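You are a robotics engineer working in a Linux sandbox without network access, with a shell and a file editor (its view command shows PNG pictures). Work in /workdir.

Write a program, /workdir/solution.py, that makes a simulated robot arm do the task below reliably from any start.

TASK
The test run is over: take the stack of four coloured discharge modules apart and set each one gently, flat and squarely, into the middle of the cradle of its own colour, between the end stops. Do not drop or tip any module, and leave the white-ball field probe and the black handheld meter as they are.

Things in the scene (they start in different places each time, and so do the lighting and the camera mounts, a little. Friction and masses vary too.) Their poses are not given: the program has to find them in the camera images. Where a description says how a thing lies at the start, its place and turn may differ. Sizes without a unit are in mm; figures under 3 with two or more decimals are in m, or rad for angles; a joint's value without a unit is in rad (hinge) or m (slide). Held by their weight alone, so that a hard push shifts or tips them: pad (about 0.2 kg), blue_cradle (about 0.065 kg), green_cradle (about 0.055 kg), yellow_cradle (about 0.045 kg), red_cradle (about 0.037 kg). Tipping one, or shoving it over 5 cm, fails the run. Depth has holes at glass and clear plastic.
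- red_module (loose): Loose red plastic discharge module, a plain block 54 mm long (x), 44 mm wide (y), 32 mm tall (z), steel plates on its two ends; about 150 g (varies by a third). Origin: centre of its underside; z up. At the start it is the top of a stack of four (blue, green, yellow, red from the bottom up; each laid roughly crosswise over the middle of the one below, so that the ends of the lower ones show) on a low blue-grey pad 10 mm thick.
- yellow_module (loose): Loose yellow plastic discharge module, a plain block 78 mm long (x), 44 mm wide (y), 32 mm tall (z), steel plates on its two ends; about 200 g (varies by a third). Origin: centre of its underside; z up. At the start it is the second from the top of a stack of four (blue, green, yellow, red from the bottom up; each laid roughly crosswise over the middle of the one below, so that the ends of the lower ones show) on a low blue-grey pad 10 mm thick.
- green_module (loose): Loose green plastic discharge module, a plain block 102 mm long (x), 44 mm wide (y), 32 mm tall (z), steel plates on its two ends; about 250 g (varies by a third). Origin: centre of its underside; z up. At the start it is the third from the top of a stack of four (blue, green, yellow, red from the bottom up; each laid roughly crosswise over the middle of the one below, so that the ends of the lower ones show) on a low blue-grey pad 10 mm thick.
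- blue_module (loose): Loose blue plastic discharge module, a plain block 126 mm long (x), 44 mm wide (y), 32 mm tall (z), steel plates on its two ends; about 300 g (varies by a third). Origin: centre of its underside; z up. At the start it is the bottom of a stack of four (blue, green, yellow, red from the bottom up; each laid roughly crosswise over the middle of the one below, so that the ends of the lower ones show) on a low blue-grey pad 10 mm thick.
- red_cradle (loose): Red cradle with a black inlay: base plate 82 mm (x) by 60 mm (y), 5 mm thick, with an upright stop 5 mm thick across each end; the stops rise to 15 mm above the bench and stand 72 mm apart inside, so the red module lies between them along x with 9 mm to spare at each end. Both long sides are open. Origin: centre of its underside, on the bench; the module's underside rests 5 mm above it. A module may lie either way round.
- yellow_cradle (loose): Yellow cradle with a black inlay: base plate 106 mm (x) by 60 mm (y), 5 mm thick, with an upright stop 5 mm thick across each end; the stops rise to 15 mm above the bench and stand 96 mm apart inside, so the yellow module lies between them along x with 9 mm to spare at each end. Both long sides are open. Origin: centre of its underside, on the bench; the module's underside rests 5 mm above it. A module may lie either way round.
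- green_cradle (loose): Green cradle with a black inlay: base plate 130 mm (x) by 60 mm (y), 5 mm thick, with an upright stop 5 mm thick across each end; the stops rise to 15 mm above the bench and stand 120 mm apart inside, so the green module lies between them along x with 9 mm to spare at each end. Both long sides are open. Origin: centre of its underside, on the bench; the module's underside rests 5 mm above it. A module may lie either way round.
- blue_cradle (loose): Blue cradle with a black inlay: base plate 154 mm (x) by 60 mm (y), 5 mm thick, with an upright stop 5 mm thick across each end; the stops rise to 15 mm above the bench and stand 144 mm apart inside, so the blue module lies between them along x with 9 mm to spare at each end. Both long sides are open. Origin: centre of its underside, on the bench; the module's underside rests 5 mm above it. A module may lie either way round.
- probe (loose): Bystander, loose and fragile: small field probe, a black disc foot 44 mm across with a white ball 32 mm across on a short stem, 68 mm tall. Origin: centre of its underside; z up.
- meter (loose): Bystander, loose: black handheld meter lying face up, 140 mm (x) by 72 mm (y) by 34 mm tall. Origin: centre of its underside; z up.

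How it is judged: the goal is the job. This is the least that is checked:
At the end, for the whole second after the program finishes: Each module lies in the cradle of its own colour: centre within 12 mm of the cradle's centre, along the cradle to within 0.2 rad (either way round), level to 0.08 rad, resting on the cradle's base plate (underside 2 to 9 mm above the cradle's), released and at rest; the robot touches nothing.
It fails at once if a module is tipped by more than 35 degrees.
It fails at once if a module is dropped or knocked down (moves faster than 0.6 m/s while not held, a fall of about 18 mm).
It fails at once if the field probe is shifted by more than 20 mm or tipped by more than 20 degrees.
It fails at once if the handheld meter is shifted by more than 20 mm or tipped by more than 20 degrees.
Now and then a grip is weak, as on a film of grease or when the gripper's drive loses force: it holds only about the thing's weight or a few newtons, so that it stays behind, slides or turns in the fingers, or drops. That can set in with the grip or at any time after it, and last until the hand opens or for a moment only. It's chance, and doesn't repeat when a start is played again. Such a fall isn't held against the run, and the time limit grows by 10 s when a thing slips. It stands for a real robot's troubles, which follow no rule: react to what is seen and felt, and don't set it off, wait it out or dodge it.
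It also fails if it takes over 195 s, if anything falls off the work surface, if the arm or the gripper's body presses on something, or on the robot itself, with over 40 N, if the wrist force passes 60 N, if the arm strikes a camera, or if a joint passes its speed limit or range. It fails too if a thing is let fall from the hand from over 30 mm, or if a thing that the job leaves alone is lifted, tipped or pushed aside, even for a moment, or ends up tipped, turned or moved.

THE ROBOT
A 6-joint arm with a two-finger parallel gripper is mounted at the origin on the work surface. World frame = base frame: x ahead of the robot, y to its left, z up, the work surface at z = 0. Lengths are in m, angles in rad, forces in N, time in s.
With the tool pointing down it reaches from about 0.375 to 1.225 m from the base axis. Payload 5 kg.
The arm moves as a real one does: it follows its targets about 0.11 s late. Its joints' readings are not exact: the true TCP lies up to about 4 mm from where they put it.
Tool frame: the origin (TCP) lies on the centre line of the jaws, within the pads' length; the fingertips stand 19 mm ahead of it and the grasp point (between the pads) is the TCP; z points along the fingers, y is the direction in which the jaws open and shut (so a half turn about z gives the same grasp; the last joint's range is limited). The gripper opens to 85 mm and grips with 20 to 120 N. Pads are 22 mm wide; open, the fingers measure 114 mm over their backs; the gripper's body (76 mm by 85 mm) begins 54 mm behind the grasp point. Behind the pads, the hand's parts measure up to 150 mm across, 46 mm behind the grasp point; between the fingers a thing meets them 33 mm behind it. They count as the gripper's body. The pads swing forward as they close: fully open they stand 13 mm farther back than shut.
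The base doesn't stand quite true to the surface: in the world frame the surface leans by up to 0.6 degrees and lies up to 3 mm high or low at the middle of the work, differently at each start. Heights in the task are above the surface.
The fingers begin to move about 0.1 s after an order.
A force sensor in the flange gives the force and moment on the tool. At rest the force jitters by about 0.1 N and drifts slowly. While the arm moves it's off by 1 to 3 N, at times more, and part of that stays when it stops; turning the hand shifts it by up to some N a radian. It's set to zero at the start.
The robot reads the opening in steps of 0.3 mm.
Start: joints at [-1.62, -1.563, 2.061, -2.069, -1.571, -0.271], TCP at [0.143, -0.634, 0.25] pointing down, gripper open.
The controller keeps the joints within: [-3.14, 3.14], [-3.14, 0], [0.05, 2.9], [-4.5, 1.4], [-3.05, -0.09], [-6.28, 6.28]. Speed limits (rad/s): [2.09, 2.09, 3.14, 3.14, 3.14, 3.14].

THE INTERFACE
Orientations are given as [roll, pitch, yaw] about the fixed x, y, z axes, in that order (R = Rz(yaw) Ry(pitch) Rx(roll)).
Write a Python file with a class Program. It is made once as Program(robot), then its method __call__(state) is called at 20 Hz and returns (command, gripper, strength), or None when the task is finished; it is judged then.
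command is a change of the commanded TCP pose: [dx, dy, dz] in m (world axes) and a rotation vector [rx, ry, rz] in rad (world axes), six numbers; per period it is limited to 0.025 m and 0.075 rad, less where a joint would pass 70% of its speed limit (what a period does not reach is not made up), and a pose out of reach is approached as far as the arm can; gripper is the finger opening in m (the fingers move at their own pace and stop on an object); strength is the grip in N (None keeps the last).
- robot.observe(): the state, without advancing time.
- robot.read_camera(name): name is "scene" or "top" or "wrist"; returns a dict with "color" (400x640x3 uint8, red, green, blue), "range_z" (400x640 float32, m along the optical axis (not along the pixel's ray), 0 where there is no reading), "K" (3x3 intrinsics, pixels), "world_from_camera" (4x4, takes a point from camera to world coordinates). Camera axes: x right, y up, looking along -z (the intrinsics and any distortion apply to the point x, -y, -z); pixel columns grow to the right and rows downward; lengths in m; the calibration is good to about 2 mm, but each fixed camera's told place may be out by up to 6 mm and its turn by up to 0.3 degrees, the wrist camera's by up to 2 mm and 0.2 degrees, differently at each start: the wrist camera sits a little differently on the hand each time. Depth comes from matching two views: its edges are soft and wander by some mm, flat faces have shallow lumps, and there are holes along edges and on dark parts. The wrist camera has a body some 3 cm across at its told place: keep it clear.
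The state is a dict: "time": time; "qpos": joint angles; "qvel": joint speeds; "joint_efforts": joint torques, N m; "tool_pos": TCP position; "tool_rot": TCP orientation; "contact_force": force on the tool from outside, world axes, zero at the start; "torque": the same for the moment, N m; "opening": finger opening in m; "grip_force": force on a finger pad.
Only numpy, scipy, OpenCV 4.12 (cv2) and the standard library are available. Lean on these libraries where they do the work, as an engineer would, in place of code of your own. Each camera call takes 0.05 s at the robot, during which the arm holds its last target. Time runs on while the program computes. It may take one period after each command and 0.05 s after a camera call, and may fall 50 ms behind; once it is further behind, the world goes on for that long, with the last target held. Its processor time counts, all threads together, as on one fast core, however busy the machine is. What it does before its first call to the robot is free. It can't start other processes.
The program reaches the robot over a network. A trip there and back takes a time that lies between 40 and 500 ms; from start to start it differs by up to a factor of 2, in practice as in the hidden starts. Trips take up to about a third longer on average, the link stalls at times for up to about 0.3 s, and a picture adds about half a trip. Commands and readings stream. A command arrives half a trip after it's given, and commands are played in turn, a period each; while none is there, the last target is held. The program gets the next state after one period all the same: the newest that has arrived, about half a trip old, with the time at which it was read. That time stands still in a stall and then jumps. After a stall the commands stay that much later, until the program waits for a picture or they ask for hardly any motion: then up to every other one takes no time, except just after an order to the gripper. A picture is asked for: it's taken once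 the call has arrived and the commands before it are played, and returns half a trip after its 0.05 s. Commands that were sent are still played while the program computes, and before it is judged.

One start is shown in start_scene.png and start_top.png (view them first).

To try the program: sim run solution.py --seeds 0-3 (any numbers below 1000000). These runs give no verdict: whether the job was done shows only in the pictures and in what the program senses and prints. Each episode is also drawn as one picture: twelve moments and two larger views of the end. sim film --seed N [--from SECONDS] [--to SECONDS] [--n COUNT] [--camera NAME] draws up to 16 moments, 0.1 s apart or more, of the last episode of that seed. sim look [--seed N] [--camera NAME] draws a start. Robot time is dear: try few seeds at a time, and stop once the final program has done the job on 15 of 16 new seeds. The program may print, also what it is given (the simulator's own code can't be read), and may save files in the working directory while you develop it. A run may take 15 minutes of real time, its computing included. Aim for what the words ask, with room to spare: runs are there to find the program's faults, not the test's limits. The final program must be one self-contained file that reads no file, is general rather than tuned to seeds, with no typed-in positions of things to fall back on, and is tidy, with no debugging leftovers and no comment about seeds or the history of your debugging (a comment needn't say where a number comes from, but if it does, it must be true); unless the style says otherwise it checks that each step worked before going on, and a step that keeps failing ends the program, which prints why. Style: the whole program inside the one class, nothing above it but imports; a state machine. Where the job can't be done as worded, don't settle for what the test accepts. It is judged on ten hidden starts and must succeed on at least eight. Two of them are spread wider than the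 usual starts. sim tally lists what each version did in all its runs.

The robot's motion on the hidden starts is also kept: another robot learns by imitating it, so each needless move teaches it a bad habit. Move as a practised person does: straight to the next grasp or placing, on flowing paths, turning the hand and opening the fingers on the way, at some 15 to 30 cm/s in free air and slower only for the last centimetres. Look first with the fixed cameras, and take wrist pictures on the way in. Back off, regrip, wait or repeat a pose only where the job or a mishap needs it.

View /workdir/start_scene.png

View /workdir/start_top.png

```bash
cd /workdir; ls -la; sim --help; sim run --help; sim look --help; nproc; python3 -V
```

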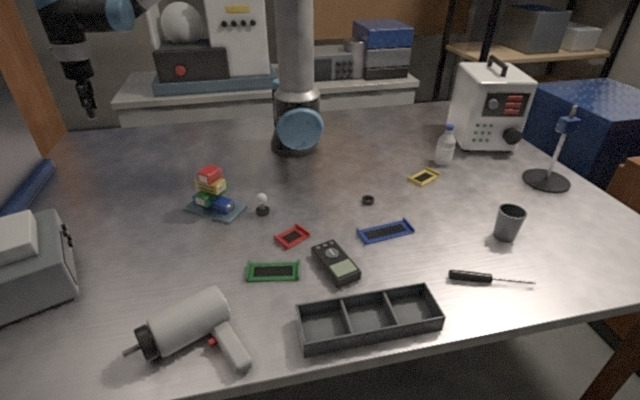

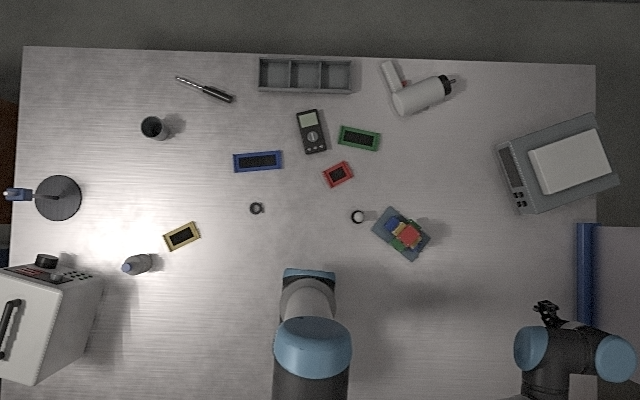

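```text
total 716
drwxr-xr-x  3 agent agent   4096 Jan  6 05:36 .
drwxr-xr-x 23 root  root    4096 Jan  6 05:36 ..
drwxr-xr-x  2 agent agent   4096 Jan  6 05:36 pics
-rw-r--r--  1 agent agent 359796 Jan  1  1970 start_scene.png
-rw-r--r--  1 agent agent 357543 Jan  1  1970 start_top.png
usage: sim [-h] {run,look,film,tally} ...

positional arguments:
  {run,look,film,tally}

options:
  -h, --help            show this help message and exit
usage: sim run [-h] [--seeds SEEDS] [--film] program

positional arguments:
  program

options:
  -h, --help     show this help message and exit
  --seeds SEEDS
  --film
usage: sim look [-h] [--seed SEED] [--camera CAMERA]

options:
  -h, --help       show this help message and exit
  --seed SEED
  --camera CAMERA
4
Python 3.13.15
```

```bash
cd /workdir; for s in 1 2 3; do sim look --seed $s; done; sim look --seed 1 --camera wrist; ls pics; sim tally; python3 -c "import cv2, scipy, numpy; print(cv2.__version__, scipy.__version__, numpy.__version__)"; python3 -c "import matplotlib"
```

```text
picture: /workdir/pics/look_1.png
picture: /workdir/pics/look_2.png
picture: /workdir/pics/look_3.png
picture: /workdir/pics/look_4.png
look_1.png
look_2.png
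look_3.png
look_4.png
no runs yet
4.12.0 1.16.1 2.3.5
Traceback (most recent call last):
  File "<string>", line 1, in <module>
    import matplotlib
ModuleNotFoundError: No module named 'matplotlib'
```

View /workdir/pics/look_1.png

View /workdir/pics/look_2.png

View /workdir/pics/look_3.png

View /workdir/pics/look_4.png

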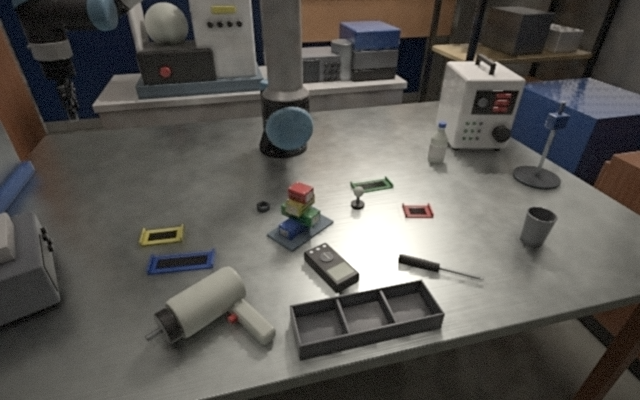

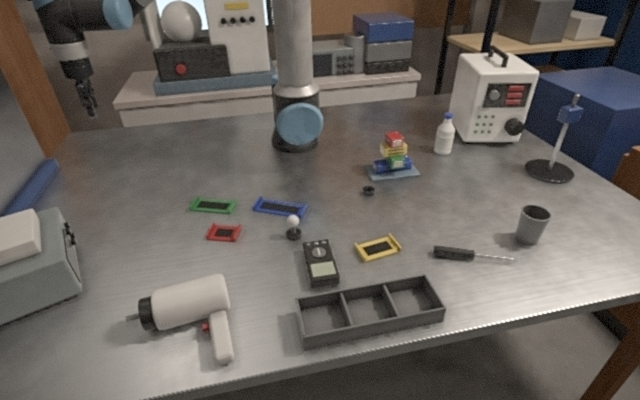

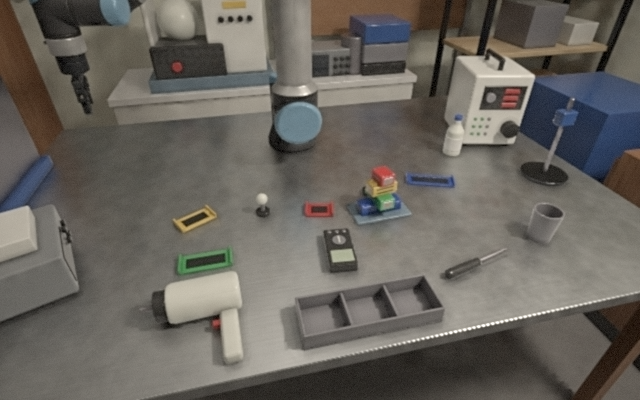

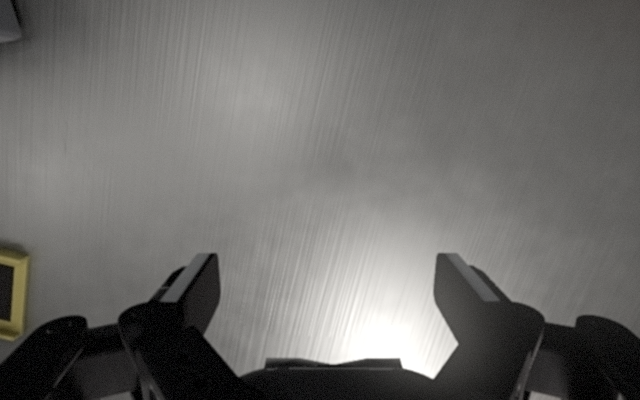

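```bash
cd /workdir; mkdir -p dev data; cat > dev/grab.py <<'E'
import numpy as np, pickle, os, time
class Program:
    def __init__(s, robot):
        s.r=robot
    def __call__(s, st):
        d={'state':st}
        for c in ('top','scene','wrist'):
            d[c]=s.r.read_camera(c); print(c, s.r.observe()['time'])
        n=len([f for f in os.listdir('/workdir/data') if f.startswith('g')])
        pickle.dump(d,open(f'/workdir/data/g{n}.pkl','wb'))
        if n==0:
            print(st)
            for c in ('top','scene','wrist'): print(c,d[c]['K'],d[c]['world_from_camera'],d[c].keys())
        return None
E
time sim run dev/grab.py --seeds 0-7; ls data pics
```

```text
seed 0: ran (2.02 s)
  peaks (forces smoothed over 0.04 s; joint_speed as a share of its limit): {'wrist_N': 0.03, 'joint_speed': 0.0}
  printed:
    top 0.1667
    scene 0.4333
    wrist 0.6583
seed 1: ran (2.02 s)
  peaks (forces smoothed over 0.04 s; joint_speed as a share of its limit): {'wrist_N': 0.03, 'joint_speed': 0.0}
  printed:
    top 0.1667
    scene 0.4167
    wrist 0.6667
seed 2: ran (2.34 s)
  peaks (forces smoothed over 0.04 s; joint_speed as a share of its limit): {'wrist_N': 0.04, 'joint_speed': 0.0}
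  printed:
    top 0.2667
    scene 0.6
    wrist 0.95
seed 3: ran (1.94 s)
  peaks (forces smoothed over 0.04 s; joint_speed as a share of its limit): {'wrist_N': 0.03, 'joint_speed': 0.0}
  printed:
    top 0.15
    scene 0.3583
    wrist 0.5917
    {'time': 0.0, 'qpos': array([-1.61999624, -1.56329774,  2.0611987 , -2.06879911, -1.57078965,
           -0.27100012]), 'qvel': array([-3.72292329e-04,  4.03218588e-04,  3.89512216e-04,  2.02901362e-04,
           -7.21307147e-05, -4.26887582e-04]), 'joint_efforts': array([-5.16072925e-01, -4.19355639e+01, -4.15287814e+01, -4.13414523e+00,
           -2.47273204e-02, -8.34291703e-04]), 'tool_pos': array([ 0.14298991, -0.63409689,  0.25034543]), 'tool_rot': array([ 3.14157183e+00, -9.98918746e-05, -1.34899612e+00]), 'contact_force': array([0., 0., 0.]), 'torque': array([-0.00400265,  0.00062692,  0.00305132]), 'grip_force': 0.0, 'opening': 0.085408}
    top [[467.28865522   0.         311.09648039]
     [  0.         467.28865522 193.52622398]
     [  0.           0.           1.        ]] [[ 0.02346931  0.9973317  -0.06912798  0.37828409]
     [-0.99968749  0.02281681 -0.01021366  0.00408856]
     [-0.00860913  0.06934608  0.99755551  1.5470899 ]
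     [ 0.          0.          0.          1.        ]] dict_keys(['color', 'range_z', 'K', 'world_from_camera'])
    scene [[373.97304965   0.         318.38588182]
     [  0.         373.97304965 194.51713503]
     [  0.           0.           1.        ]] [[ 2.20432906e-01 -5.60741746e-01  7.98109032e-01  1.34678298e+00]
     [ 9.75401336e-01  1.27773254e-01 -1.79628031e-01 -1.95048660e-01]
     [-1.25205239e-03  8.18072545e-01  5.75113678e-01  6.81459834e-01]
     [ 0.00000000e+00  0.00000000e+00  0.00000000e+00  1.00000000e+00]] dict_keys(['color', 'range_z', 'K', 'world_from_camera'])
    wrist [[357.93229618   0.         318.39034222]
     [  0.         357.93229618 195.29142513]
     [  0.           0.           1.        ]] [[-9.75518630e-01  2.11873428e-01  5.89326074e-02  1.62343849e-01]
     [-2.19915096e-01 -9.40889040e-01 -2.57614371e-01 -6.97852788e-01]
     [ 8.67404501e-04 -2.64267788e-01  9.64448953e-01  3.73640279e-01]
     [ 0.00000000e+00  0.00000000e+00  0.00000000e+00  1.00000000e+00]] dict_keys(['color', 'range_z', 'K', 'world_from_camera'])
seed 4: ran (2.17 s)
  peaks (forces smoothed over 0.04 s; joint_speed as a share of its limit): {'wrist_N': 0.07, 'joint_speed': 0.0}
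  printed:
    top 0.2333
    scene 0.5083
    wrist 0.7833
seed 5: ran (2.42 s)
  peaks (forces smoothed over 0.04 s; joint_speed as a share of its limit): {'wrist_N': 0.03, 'joint_speed': 0.0}
  printed:
    top 0.425
    scene 0.725
    wrist 1.025
seed 6: ran (2.13 s)
  peaks (forces smoothed over 0.04 s; joint_speed as a share of its limit): {'wrist_N': 0.03, 'joint_speed': 0.0}
  printed:
    top 0.175
    scene 0.475
    wrist 0.75
seed 7: ran (1.97 s)
  peaks (forces smoothed over 0.04 s; joint_speed as a share of its limit): {'wrist_N': 0.04, 'joint_speed': 0.0}
  printed:
    top 0.15
    scene 0.4
    wrist 0.5917
8 run
data:
g0.pkl
g1.pkl
g2.pkl
g3.pkl
g4.pkl
g5.pkl
g6.pkl
g7.pkl

pics:
look_1.png
look_2.png
look_3.png
look_4.png

real	0m7.659s
user	0m0.019s
sys	0m0.008s
```

```bash
cd /workdir; cat > dev/common.py <<'E'
import numpy as np, cv2, pickle
from scipy.spatial.transform import Rotation as Rot
def cloud(f):
    K=f['K'];T=f['world_from_camera'];z=f['range_z']
    v,u=np.mgrid[:400,:640]
    p=np.stack([(u-K[0,2])/K[0,0]*z,-(v-K[1,2])/K[1,1]*z,-z],-1)
    return p@T[:3,:3].T+T[:3,3]
def hm(f,lo=-.02,hi=.15):
    P=cloud(f); h=np.clip((P[...,2]-lo)/(hi-lo),0,1)
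    c=cv2.applyColorMap((h*255).astype('u1'),cv2.COLORMAP_TURBO); c[f['range_z']==0]=0
    return c
E
cat > dev/v1.py <<'E'
from common import *
rows=[]
for n in range(8):
    d=pickle.load(open(f'../data/g{n}.pkl','rb'))
    f=d['top']
    rows.append(np.hstack([f['color'][40:330,90:530,::-1],hm(f)[40:330,90:530]]))
    st=d['state'];T=np.eye(4);T[:3,:3]=Rot.from_euler('xyz',st['tool_rot']).as_matrix();T[:3,3]=st['tool_pos']
    print(np.round(np.linalg.inv(T)@d['wrist']['world_from_camera'],4)[:3].tolist(), f['world_from_camera'][:3,3])
cv2.imwrite('../pics/a.png',np.hstack([np.vstack(rows[:4]),np.vstack(rows[4:])]))
d=pickle.load(open(f'../data/g0.pkl','rb'))
a=np.vstack([np.hstack([d[c]['color'][...,::-1],hm(d[c],-.02,.06 if c!='wrist' else .4)]) for c in('top','scene','wrist')])
cv2.imwrite('../pics/b.png',a)
E
cd dev; python3 v1.py
```

View /workdir/pics/a.png

View /workdir/pics/b.png

```text
[[-0.0001, 0.9644, 0.2644, 0.0665], [1.0, 0.0003, -0.0008, -0.0049], [-0.0008, 0.2644, -0.9644, -0.1233]] [0.37828409 0.00408856 1.5470899 ]
[[-0.0001, 0.9644, 0.2644, 0.0665], [1.0, 0.0003, -0.0008, -0.0048], [-0.0008, 0.2644, -0.9644, -0.1233]] [0.37790346 0.01459672 1.54889805]
[[-0.0001, 0.9644, 0.2644, 0.0665], [1.0, 0.0003, -0.0008, -0.0049], [-0.0008, 0.2644, -0.9644, -0.1233]] [0.38199593 0.0092375  1.54513255]
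[[-0.0001, 0.9644, 0.2644, 0.0665], [1.0, 0.0003, -0.0008, -0.0049], [-0.0008, 0.2644, -0.9644, -0.1233]] [ 0.38697028 -0.01067488  1.52585468]
[[-0.0001, 0.9644, 0.2644, 0.0665], [1.0, 0.0003, -0.0008, -0.0049], [-0.0008, 0.2644, -0.9644, -0.1233]] [ 0.37936175 -0.00197842  1.55137923]
[[-0.0001, 0.9644, 0.2644, 0.0665], [1.0, 0.0003, -0.0008, -0.0049], [-0.0008, 0.2644, -0.9644, -0.1233]] [0.37943741 0.00704338 1.53456686]
[[-0.0001, 0.9644, 0.2644, 0.0665], [1.0, 0.0003, -0.0008, -0.0049], [-0.0008, 0.2644, -0.9644, -0.1233]] [ 0.41728954 -0.00844135  1.54071946]
[[-0.0001, 0.9644, 0.2644, 0.0665], [1.0, 0.0003, -0.0008, -0.0049], [-0.0008, 0.2644, -0.9644, -0.1233]] [ 0.35883599 -0.01344911  1.52899454]
```

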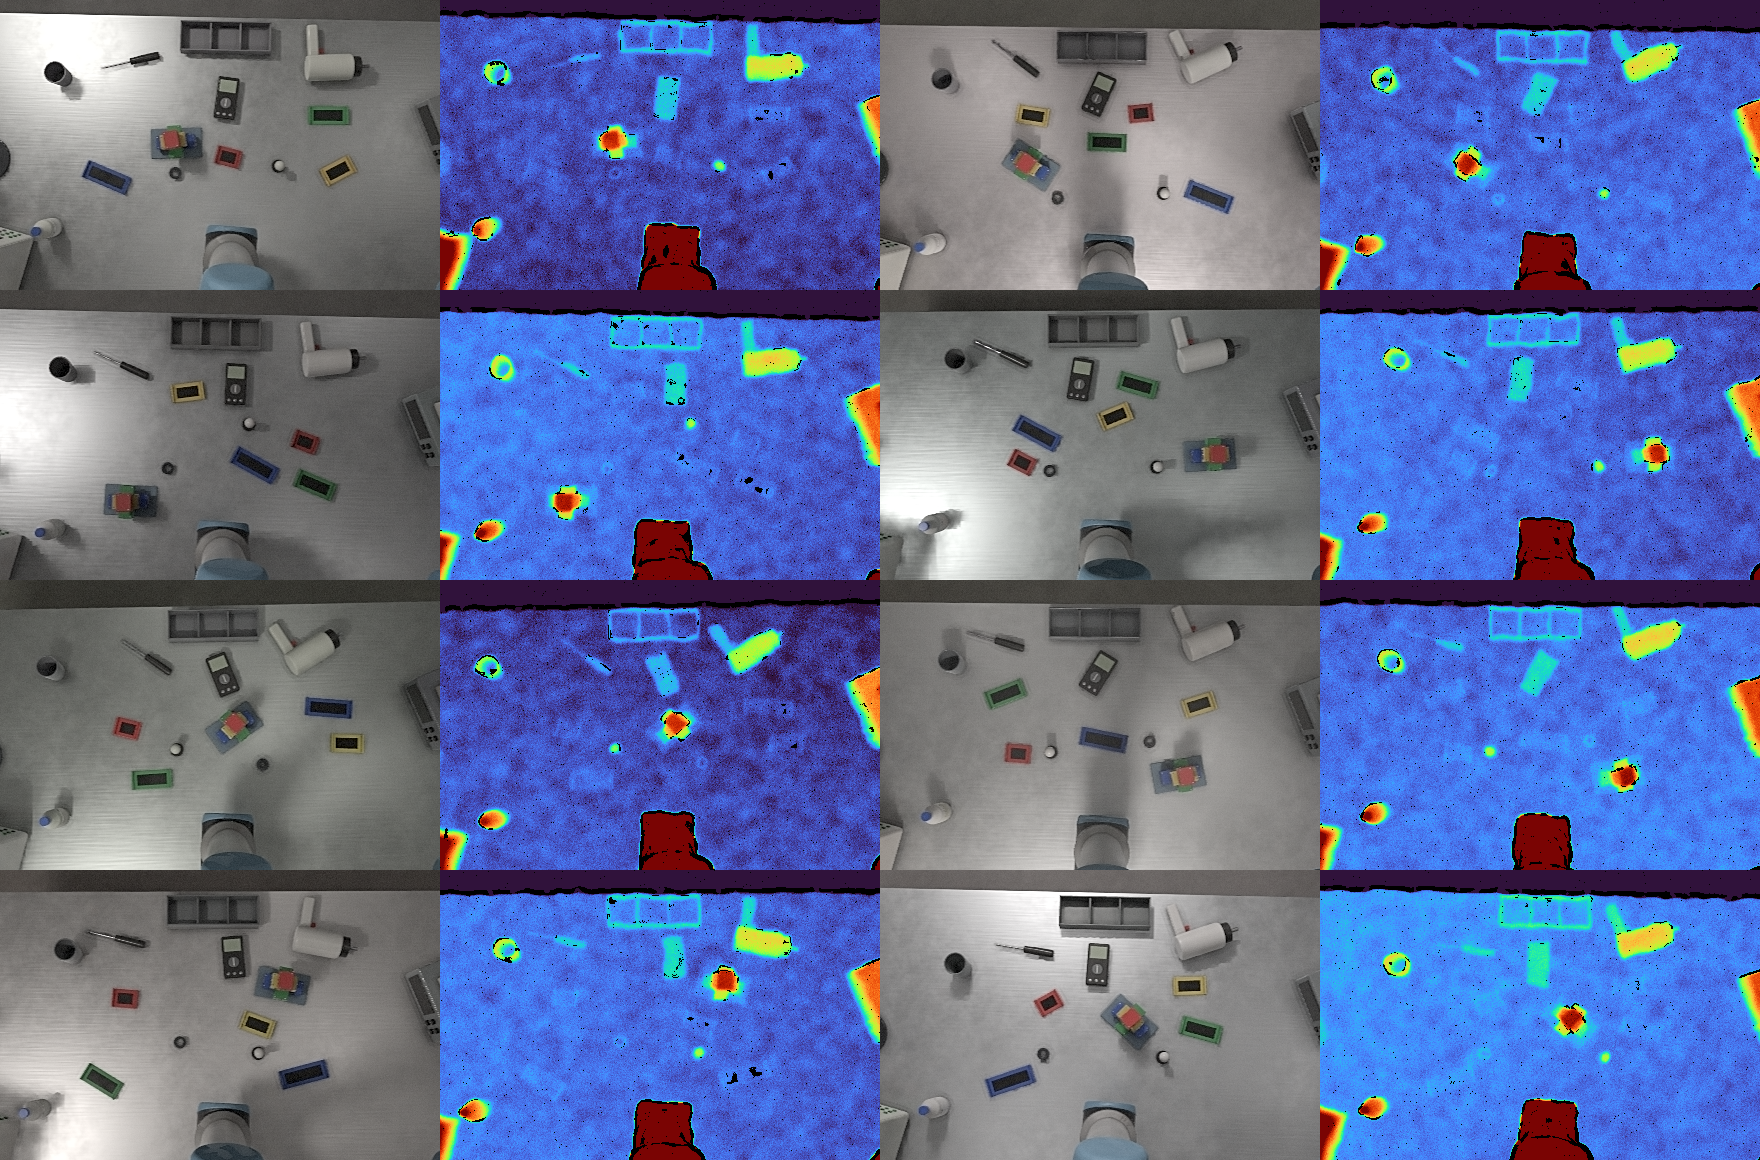

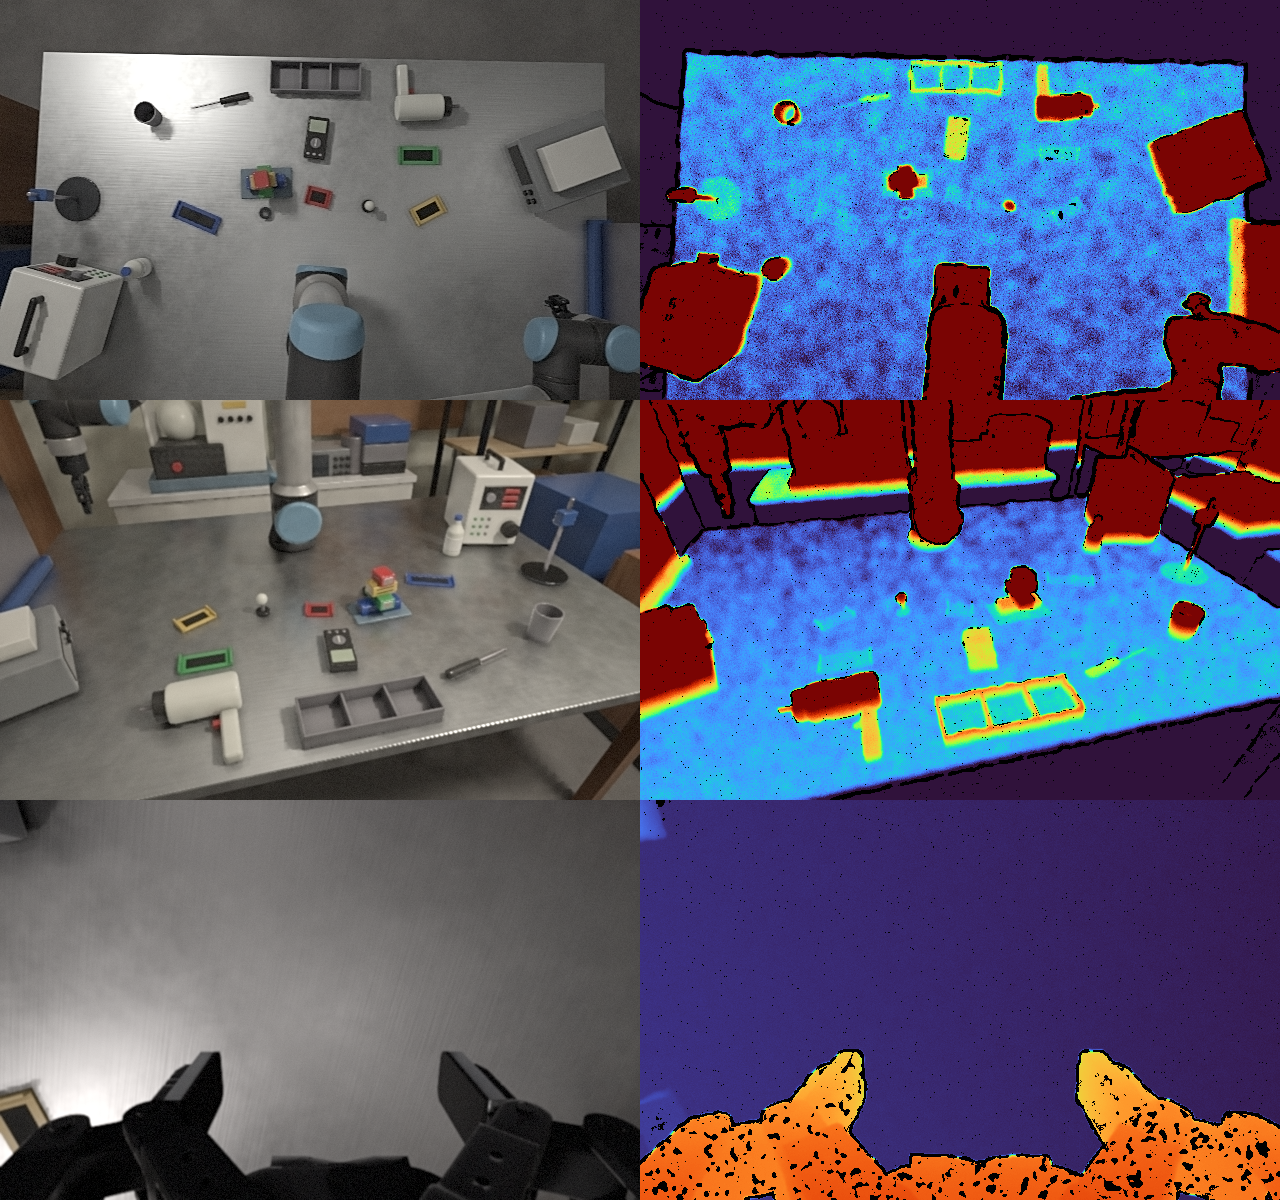

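```bash
cd /workdir/dev; cat > v2.py <<'E'
from common import *
rows=[]
for n in (0,2,5,7):
    d=pickle.load(open(f'../data/g{n}.pkl','rb'))
    f=d['top']
    c=f['color'][110:270,160:470].astype('f4')
    wb=np.median(c.reshape(-1,3),0); print(wb)
    w=cv2.GaussianBlur(c/wb*wb.mean()/255,(0,0),.7).astype('f4')
    h=cv2.cvtColor(w,cv2.COLOR_RGB2HSV)
    v=cv2.cvtColor(np.dstack([h[...,0],np.ones_like(h[...,0]),np.clip(h[...,1]*1.3,0,1)]),cv2.COLOR_HSV2BGR)
    rows.append(cv2.resize(np.hstack([c[...,::-1],v*255]).astype('u1'),None,fx=3,fy=3,interpolation=cv2.INTER_CUBIC))
cv2.imwrite('../pics/a.png',np.vstack(rows))
E
python3 v2.py
```

View /workdir/pics/a.png

```text
[125. 125. 122.]
[120. 121. 116.]
[123. 125. 123.]
[146. 145. 144.]
```

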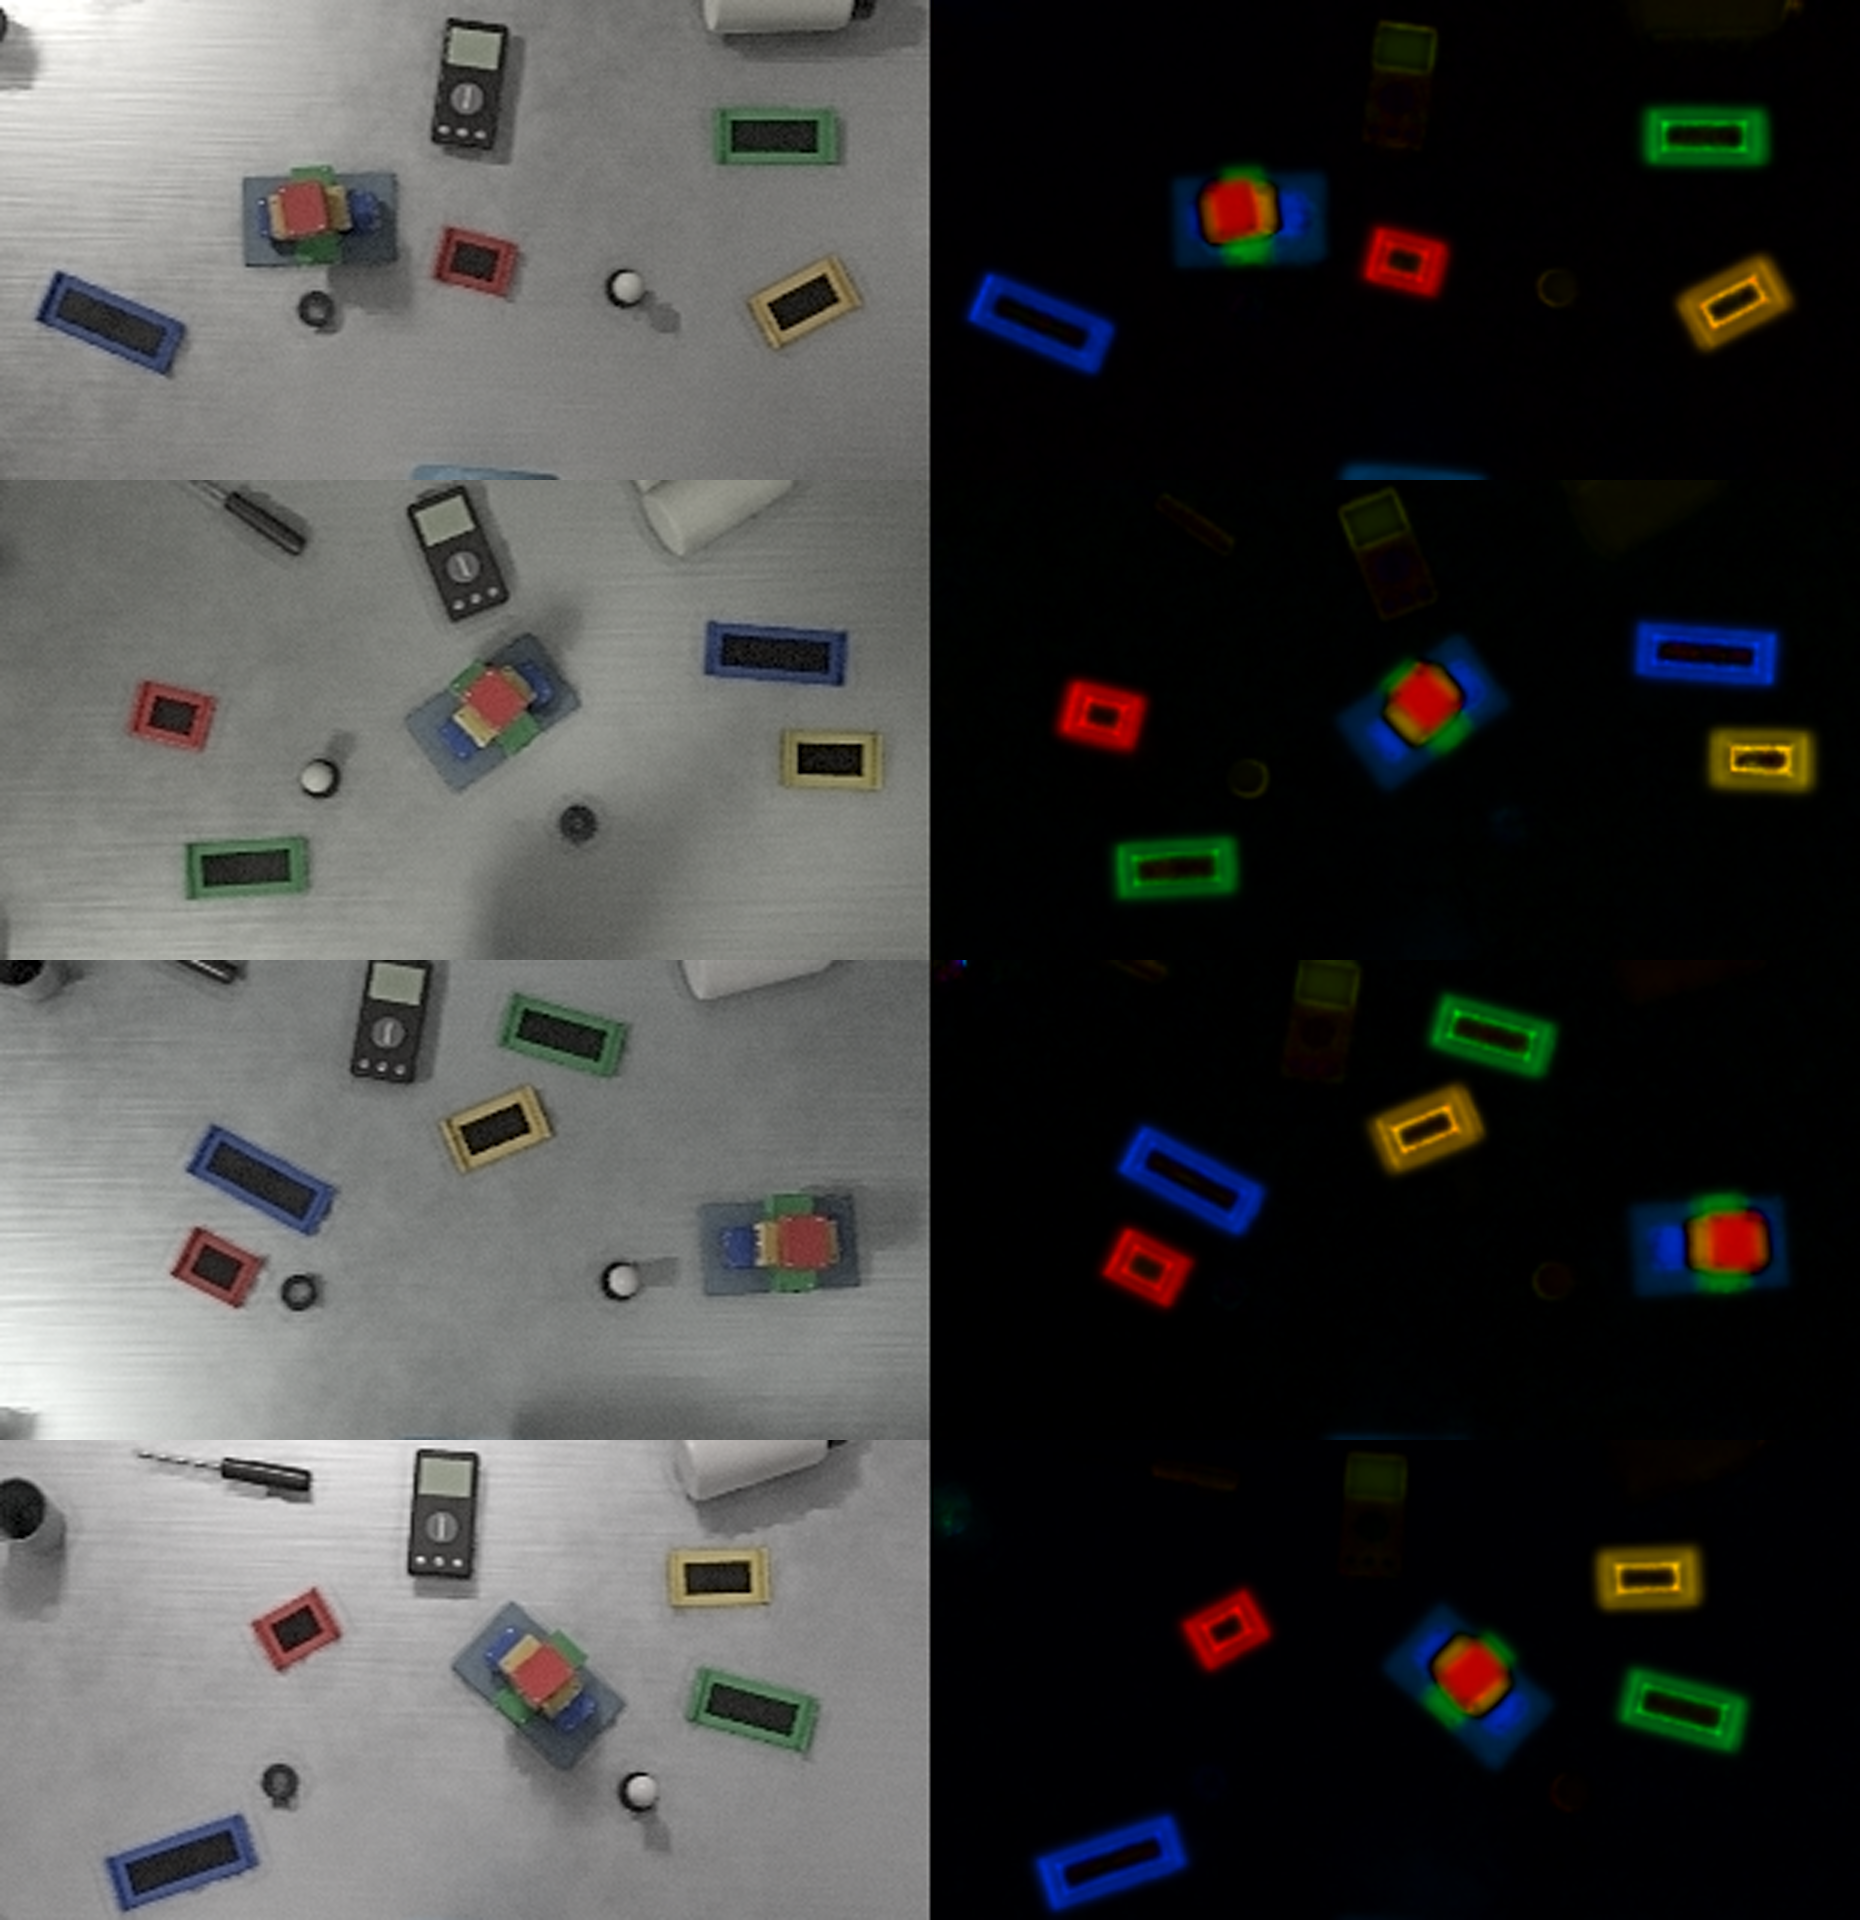

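```bash
cd /workdir; cat > dev/explore.py <<'E'
import numpy as np, pickle, os, cv2
from scipy.spatial.transform import Rotation as Rot
HUE=dict(red=358,yellow=44,green=132,blue=223)
def cloud(f,plane=None):
    K=f['K'];T=f['world_from_camera'];z=f['range_z']
    v,u=np.mgrid[:400,:640]
    r=np.stack([(u-K[0,2])/K[0,0],-(v-K[1,2])/K[1,1],-np.ones_like(z)],-1)@T[:3,:3].T
    if plane is not None: z=(plane-T[2,3])/r[...,2]
    return r*z[...,None]+T[:3,3]
def mask(f,c):
    im=f['color'].astype('f4'); wb=np.median(im[::4,::4].reshape(-1,3),0)
    h=cv2.cvtColor((im/wb*wb.mean()/255).astype('f4'),cv2.COLOR_RGB2HSV)
    return (abs((h[...,0]-HUE[c]+180)%360-180)<20)&(h[...,1]>.3)&(h[...,2]>.12)
def rect(p):
    (x,y),(a,b),t=cv2.minAreaRect((p[:,:2]*1000).astype('f4'))
    if a<b:a,b,t=b,a,t+90
    return np.array([x,y])/1000,np.radians(t),a,b
def big(m):
    n,l,s,_=cv2.connectedComponentsWithStats(m.astype('u1')); return l==1+np.argmax(s[1:,4])
class Program:
    def __init__(s,r): s.r=r; s.g=s.run(); s.grip=.085; s.log=[]; s.pics=[]
    def __call__(s,st):
        s.st=st; c=next(s.g,None)
        if c is None:
            pickle.dump((s.log,s.pics),open(f'/workdir/data/e{int(abs(s.key)*1000)}.pkl','wb')); return None
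        s.log.append((dict(st),s.p.copy(),s.yaw,s.grip)); return c,s.grip,40
    def go(s,p,yaw=None,v=.25):
        if yaw is None: yaw=s.yaw
        dy=(yaw-s.yaw+np.pi/2)%np.pi-np.pi/2; d=np.array(p)-s.p
        n=int(max(np.linalg.norm(d)/v,abs(dy)/1.0,.2)*1.57*20)
        for f in np.diff((1-np.cos(np.linspace(0,np.pi,n+1)))/2):
            s.p=s.p+d*f; s.yaw+=dy*f; yield np.r_[d*f,0,0,dy*f]
    def wait(s,n):
        for _ in range(n): yield np.zeros(6)
    def pic(s,tag,c='wrist'):
        f=s.r.read_camera(c); s.pics.append((tag,f,s.r.observe(),s.p.copy(),s.yaw)); return f
    def run(s):
        s.p=s.st['tool_pos'].copy(); s.yaw=s.st['tool_rot'][2]
        f=s.pic('top','top'); P=cloud(f); ok=(P[...,0]>.25)&(P[...,0]<.85)&(abs(P[...,1])<.5)
        m=big(mask(f,'red')&ok&(P[...,2]>.08)); c,t,a,b=rect(cloud(f,.138)[m]); print(c,t,a,b); s.key=c[0]
        cr={}
        for k in HUE:
            m=big(mask(f,k)&ok&(np.linalg.norm(P[...,:2]-c,axis=-1)>.1)); cr[k]=rect(cloud(f,.005)[m]); print(k,cr[k])
        for i,k in enumerate(HUE):
            top=.138-.032*i
            s.grip=.075
            if i==0: yield from s.go([.45,-.3,.25])
            yield from s.go([*c,top+.07],t)
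            f=s.pic('view_'+k); P=cloud(f)
            m=big(mask(f,k)&(abs(P[...,2]-top)<.007)); z=np.median(P[m][:,2]); c,t,a,b=rect(cloud(f,z)[m]); print(k,c,t,a,b,z)
            yield from s.go([*c,z+.03],t); yield from s.go([*c,z-.007],v=.08)
            s.grip=0; yield from s.wait(20); s.pic('grip_'+k)
            yield from s.go([*c,.17]); 
            q,ty=cr[k][:2]; ty=s.yaw+(ty-s.yaw+np.pi/2)%np.pi-np.pi/2
            R=Rot.from_euler('xyz',[np.pi,0,ty]).as_matrix()
            yield from s.go([*(q-(R@[.035,-.025,0])[:2]),.15],ty); s.pic('aim_'+k)
            yield from s.go([*q,.06]); yield from s.wait(10); s.pic('low_'+k)
            yield from s.go([*q,.06+z-top-.022],v=.05); yield from s.wait(10)
            f0=s.st['contact_force'][2]
            for _ in range(100):
                if s.st['contact_force'][2]-f0>10: break
                s.p=s.p+[0,0,-.0002]; yield np.array([0,0,-.0002,0,0,0])
            yield from s.wait(10)
            s.grip=.062; yield from s.wait(12); s.pic('rel_'+k)
            yield from s.go([*q,.17]); s.pic('after_'+k)
            t+=np.pi/2
E
time sim run dev/explore.py --seeds 1; ls data pics
```

```text
seed 1: stopped at 42.11 s: the force at the wrist passed 60 N (42.11 s, 0.12 s of it while the program computed)
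  peaks (forces smoothed over 0.04 s; joint_speed as a share of its limit): {'wrist_N': 61.0, 'joint_speed': 0.44}
  printed:
    [ 0.52461749 -0.03120015] 0.7624383858496027 53.63630294799805 47.275299072265625
    red (array([0.5275401 , 0.32229745]), np.float64(1.305985036960922), 87.05326843261719, 61.84469985961914)
    yellow (array([ 0.45809756, -0.43965317]), np.float64(2.4651589911944547), 63.43661880493164, 43.0382080078125)
    green (array([0.35767322, 0.30138354]), np.float64(3.1362145329264326), 49.06134796142578, 3.287179470062256)
    blue (array([ 0.58229181, -0.34603156]), np.float64(1.4705822407654874), 152.8437042236328, 59.46615219116211)
    red [ 0.52925098 -0.03832701] 0.745595889325669 54.28960418701172 42.41417694091797 0.13696572519225086
    yellow [ 0.52788837 -0.03814286] 2.3001329518753595 74.70220947265625 42.431583404541016 0.10479203942470146
    green [ 0.52463904 -0.04063154] 0.6950197970639742 95.63943481445312 40.883766174316406 0.07303814511182734
seed 1 drawn, picture: /workdir/pics/film_9_1.png
1 run
data:
g0.pkl
g1.pkl
g2.pkl
g3.pkl
g4.pkl
g5.pkl
g6.pkl
g7.pkl

pics:
a.png
b.png
film_9_1.png
look_1.png
look_2.png
look_3.png
look_4.png

real	0m40.316s
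user	0m0.018s
sys	0m0.017s
```

View /workdir/pics/film_9_1.png

```bash
cd /workdir/dev; cat > v3.py <<'E'
from common import *
from explore import HUE,rect
import explore
for n in range(8):
    d=pickle.load(open(f'../data/g{n}.pkl','rb'));f=d['top']
    P=explore.cloud(f,0.005)
    im=f['color'].astype('f4'); ok=(P[...,0]>.25)&(P[...,0]<.85)&(abs(P[...,1])<.6); wb=np.median(im[ok],0)
    h=cv2.cvtColor((im/wb*wb.mean()/255).astype('f4'),cv2.COLOR_RGB2HSV)
    print(n,wb)
    for c in HUE:
        m=(abs((h[...,0]-HUE[c]+180)%360-180)<22)&(h[...,1]>.15)&(h[...,2]>.12)&ok
        k,l,s,_=cv2.connectedComponentsWithStats(m.astype('u1'))
        for i in range(1,k):
            if s[i,4]>60: r=rect(P[l==i]); print('  ',c,s[i,4],r[0].round(3),np.round(r[1:],2),np.median(h[l==i],0).round(2))
E
python3 v3.py
```

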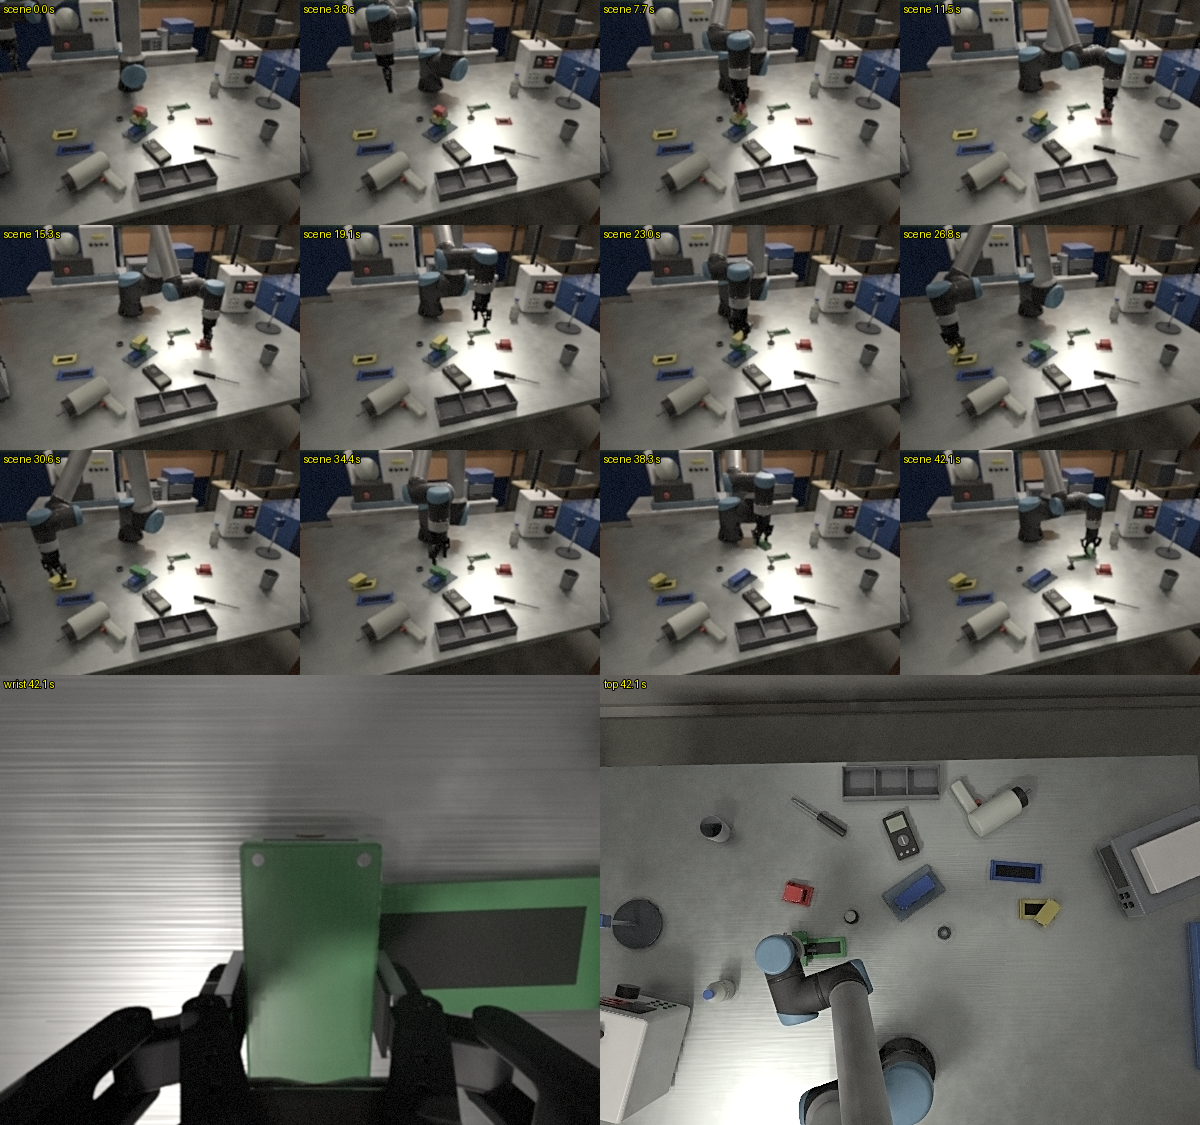

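```text
0 [125. 124. 122.]
   red 269 [0.53  0.189] [ 0.27 61.68 53.13] [3.31 0.51 0.52]
   red 498 [ 0.475 -0.003] [ 1.35 91.45 66.7 ] [1.56 0.42 0.39]
   yellow 115 [0.533 0.169] [ 0.19 65.86 53.67] [38.96  0.34  0.36]
   yellow 537 [ 0.439 -0.365] [  2.08 117.92  69.24] [42.27  0.31  0.47]
   green 551 [ 0.622 -0.334] [  1.59 136.36  60.28] [128.65   0.27   0.39]
   green 123 [0.483 0.173] [ 1.6  53.03 26.57] [127.29   0.31   0.27]
   blue 332 [0.521 0.117] [3.000e-02 8.659e+01 4.640e+01] [213.76   0.22   0.25]
   blue 164 [0.513 0.235] [ 0.33 88.43 33.85] [2.1167e+02 1.8000e-01 4.2000e-01]
   blue 700 [0.398 0.397] [  1.2  160.74  63.52] [225.9    0.36   0.36]
1 [103. 102. 101.]
   red 463 [ 0.521 -0.284] [ 1.23 93.51 67.98] [1.25 0.45 0.3 ]
   red 280 [0.314 0.313] [3.000e-02 5.859e+01 5.227e+01] [3.65 0.51 0.42]
   yellow 500 [0.683 0.11 ] [  1.71 117.71  69.41] [44.47  0.31  0.47]
   yellow 120 [0.312 0.295] [ 3.07 66.25 56.87] [36.03  0.38  0.2 ]
   green 478 [ 0.379 -0.316] [  1.19 136.81  62.17] [128.2    0.28   0.28]
   green 91 [0.36 0.3 ] [ 1.44 52.83 21.2 ] [128.18   0.27   0.33]
   green 69 [0.27  0.302] [ 1.58 45.64 16.17] [127.26   0.28   0.3 ]
   blue 720 [ 0.441 -0.117] [  1.08 164.14  67.7 ] [227.     0.42   0.3 ]
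   blue 148 [0.325 0.359] [ 2.92 87.13 27.44] [2.1639e+02 1.9000e-01 3.6000e-01]
   blue 384 [0.318 0.239] [ 3.13 91.35 60.61] [2.1416e+02 2.2000e-01 1.7000e-01]
   blue 95 [ 0.254 -0.008] [  1.53 143.84   8.72] [205.24   0.22   0.38]
2 [117. 118. 112.]
   red 283 [ 0.537 -0.036] [ 0.77 61.   56.44] [11.57  0.53  0.54]
   red 539 [0.527 0.323] [ 1.31 93.19 69.08] [358.24   0.44   0.45]
   yellow 88 [ 0.51  -0.026] [ 1.41 72.54 38.49] [43.46  0.33  0.56]
   yellow 473 [ 0.464 -0.404] [  1.53 112.16  66.08] [50.73  0.28  0.47]
   green 101 [ 0.498 -0.062] [ 2.29 49.3  24.67] [129.24   0.27   0.39]
   green 545 [0.359 0.241] [  1.61 132.58  60.87] [130.33   0.25   0.4 ]
   blue 655 [ 0.582 -0.346] [  1.47 160.49  66.21] [226.31   0.42   0.34]
   blue 264 [ 0.559 -0.084] [ 0.44 89.21 43.07] [218.2    0.25   0.28]
   blue 361 [0.495 0.011] [ 0.6  89.75 56.38] [2.1573e+02 2.0000e-01 4.2000e-01]
3 [130. 126. 123.]
   red 271 [ 0.648 -0.22 ] [ 3.02 60.94 53.31] [4.36 0.54 0.44]
   red 493 [0.593 0.311] [ 1.48 91.03 65.53] [1.38 0.43 0.4 ]
   yellow 132 [ 0.651 -0.205] [ 3.03 70.82 62.24] [45.53  0.33  0.46]
   yellow 488 [ 0.504 -0.123] [  1.2  115.08  66.73] [52.85  0.27  0.48]
   green 117 [ 0.6   -0.201] [ 1.42 53.25 26.21] [130.43   0.33   0.33]
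   green 527 [0.325 0.382] [  1.02 132.72  58.31] [128.56   0.24   0.36]
   blue 368 [ 0.643 -0.146] [ 3.13 93.02 49.25] [209.92   0.23   0.34]
   blue 307 [ 0.619 -0.263] [ 2.88 92.69 45.17] [211.45   0.23   0.28]
   blue 657 [ 0.341 -0.27 ] [  1.82 161.62  64.46] [225.51   0.41   0.29]
4 [148. 142. 141.]
   red 443 [ 0.647 -0.114] [ 1.68 87.51 63.51] [2.05 0.4  0.44]
   red 272 [0.477 0.267] [ 2.52 60.23 52.91] [3.78 0.53 0.58]
   yellow 544 [0.634 0.247] [  1.43 114.48  66.76] [47.77  0.29  0.55]
   yellow 119 [0.47  0.254] [ 2.63 67.22 61.75] [42.33  0.34  0.55]
   green 448 [ 0.548 -0.003] [  1.58 129.86  60.23] [128.63   0.28   0.34]
   green 97 [0.509 0.233] [ 0.89 58.45 22.91] [129.53   0.29   0.33]
   green 67 [0.434 0.28 ] [ 1.12 53.71 16.2 ] [127.47   0.27   0.44]
   blue 143 [0.503 0.304] [ 2.56 87.25 30.36] [2.0813e+02 1.9000e-01 3.3000e-01]
   blue 330 [0.44  0.203] [ 2.62 86.52 49.2 ] [213.94   0.26   0.47]
   blue 747 [ 0.371 -0.34 ] [  1.21 160.61  64.43] [222.6    0.37   0.48]
5 [121. 124. 121.]
   red 308 [ 0.456 -0.389] [ 3.11 62.56 59.17] [6.02 0.54 0.46]
   red 490 [0.439 0.258] [ 1.09 89.76 64.02] [1.68 0.41 0.43]
   yellow 515 [ 0.585 -0.05 ] [  1.94 117.15  68.39] [41.22  0.31  0.51]
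   yellow 132 [ 0.456 -0.365] [ 3.13 62.43 58.82] [35.57  0.37  0.48]
   green 514 [ 0.687 -0.126] [  1.27 134.27  63.08] [129.03   0.26   0.36]
   green 90 [ 0.499 -0.369] [ 1.74 56.35 20.8 ] [128.75   0.27   0.34]
   green 93 [ 0.411 -0.37 ] [ 1.43 53.79 21.55] [128.64   0.27   0.37]
   blue 762 [0.533 0.208] [  1.07 162.84  65.54] [227.98   0.38   0.4 ]
   blue 116 [ 0.455 -0.423] [ 0.   88.79 31.61] [2.1512e+02 1.8000e-01 2.4000e-01]
   blue 424 [ 0.449 -0.306] [5.000e-02 8.878e+01 5.500e+01] [2.1825e+02 2.1000e-01 3.6000e-01]
6 [130. 128. 125.]
   red 479 [0.441 0.264] [ 1.51 88.65 67.13] [1.22 0.37 0.47]
   red 294 [ 0.376 -0.289] [ 0.14 63.12 53.86] [3.49 0.42 0.57]
   yellow 570 [ 0.61  -0.331] [  1.89 115.53  65.38] [46.63  0.26  0.51]
   yellow 110 [ 0.359 -0.264] [ 0.73 73.13 37.69] [41.57  0.29  0.59]
   green 552 [0.636 0.311] [  1.96 133.24  62.09] [130.26   0.23   0.4 ]
   green 68 [ 0.418 -0.268] [ 1.75 47.02 17.2 ] [128.17   0.2    0.34]
   blue 649 [ 0.489 -0.015] [  1.39 156.8   62.67] [228.05   0.28   0.33]
   blue 278 [ 0.368 -0.213] [ 0.1  73.81 47.32] [223.42   0.24   0.45]
7 [143. 141. 141.]
   red 486 [0.567 0.195] [ 2.12 88.52 66.05] [1.   0.42 0.51]
   red 269 [ 0.525 -0.075] [ 2.31 59.53 50.11] [3.75 0.54 0.59]
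   yellow 574 [ 0.637 -0.267] [  1.63 113.54  66.82] [48.36  0.3   0.57]
   yellow 68 [ 0.548 -0.052] [ 2.39 53.59 13.96] [38.96  0.33  0.65]
   yellow 79 [ 0.5   -0.078] [ 1.64 75.35 37.88] [38.92  0.31  0.4 ]
   green 612 [ 0.493 -0.306] [  1.34 136.49  63.79] [129.93   0.27   0.42]
   green 107 [ 0.487 -0.045] [ 0.81 48.64 25.52] [129.94   0.3    0.39]
   blue 258 [ 0.55  -0.028] [ 2.39 84.09 44.23] [2.1337e+02 2.1000e-01 4.6000e-01]
   blue 348 [ 0.473 -0.115] [ 2.28 92.45 48.95] [212.5    0.22   0.29]
   blue 805 [0.31 0.31] [  1.92 161.56  65.78] [226.19   0.39   0.44]
```

```bash
cd /workdir; sed -i 's/(h\[...,1\]>.3)/(h[...,1]>.16)/; s/abs(P\[...,1\])<.5)/abs(P[...,1])<.6)/; s/-f0>10/-f0>4/' dev/explore.py
sed -i "s|; return f\$|; pickle.dump((s.log,s.pics),open('/workdir/data/e.pkl','wb')) if tag[:3] in ('aft','low') else 0; return f|" dev/explore.py
sed -i 's/\[...,2\]>.08)); c,t/[...,2]>.08)); c,t/' dev/explore.py
sim run dev/explore.py --seeds 1; ls data
```

```text
seed 1: ran (63.53 s, 0.32 s of it while the program computed)
  peaks (forces smoothed over 0.04 s; joint_speed as a share of its limit): {'wrist_N': 28.62, 'joint_speed': 0.44}
  printed:
    [ 0.5253595  -0.03197701] 0.7624383858496027 53.63630294799805 49.423885345458984
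    red (array([0.52743634, 0.32337515]), np.float64(1.3060400312374323), 93.19218444824219, 69.08468627929688)
    yellow (array([ 0.46385724, -0.40376843]), np.float64(1.532389549134319), 112.16241455078125, 66.31884002685547)
    green (array([0.35874915, 0.24125116]), np.float64(1.6091580096480786), 131.94830322265625, 60.098548889160156)
    blue (array([ 0.5819884, -0.3462923]), np.float64(1.472605577403675), 159.21005249023438, 64.43377685546875)
    red [ 0.52931836 -0.03798701] 0.747070215305137 54.85336685180664 42.64576721191406 0.13697948588900738
    yellow [ 0.52708948 -0.03732344] 2.315855922056051 77.83839416503906 42.86619567871094 0.10485949072026031
    green [ 0.5284101  -0.04088525] 0.7025900321996063 100.5233154296875 42.74369812011719 0.07294244418028792
    blue [ 0.52667688 -0.039869  ] 2.1954940902738107 125.67655181884766 43.69422149658203 0.04088525957354032
seed 1 drawn, picture: /workdir/pics/film_10_1.png
1 run
e.pkl
e525.pkl
g0.pkl
g1.pkl
g2.pkl
g3.pkl
g4.pkl
g5.pkl
g6.pkl
g7.pkl
```

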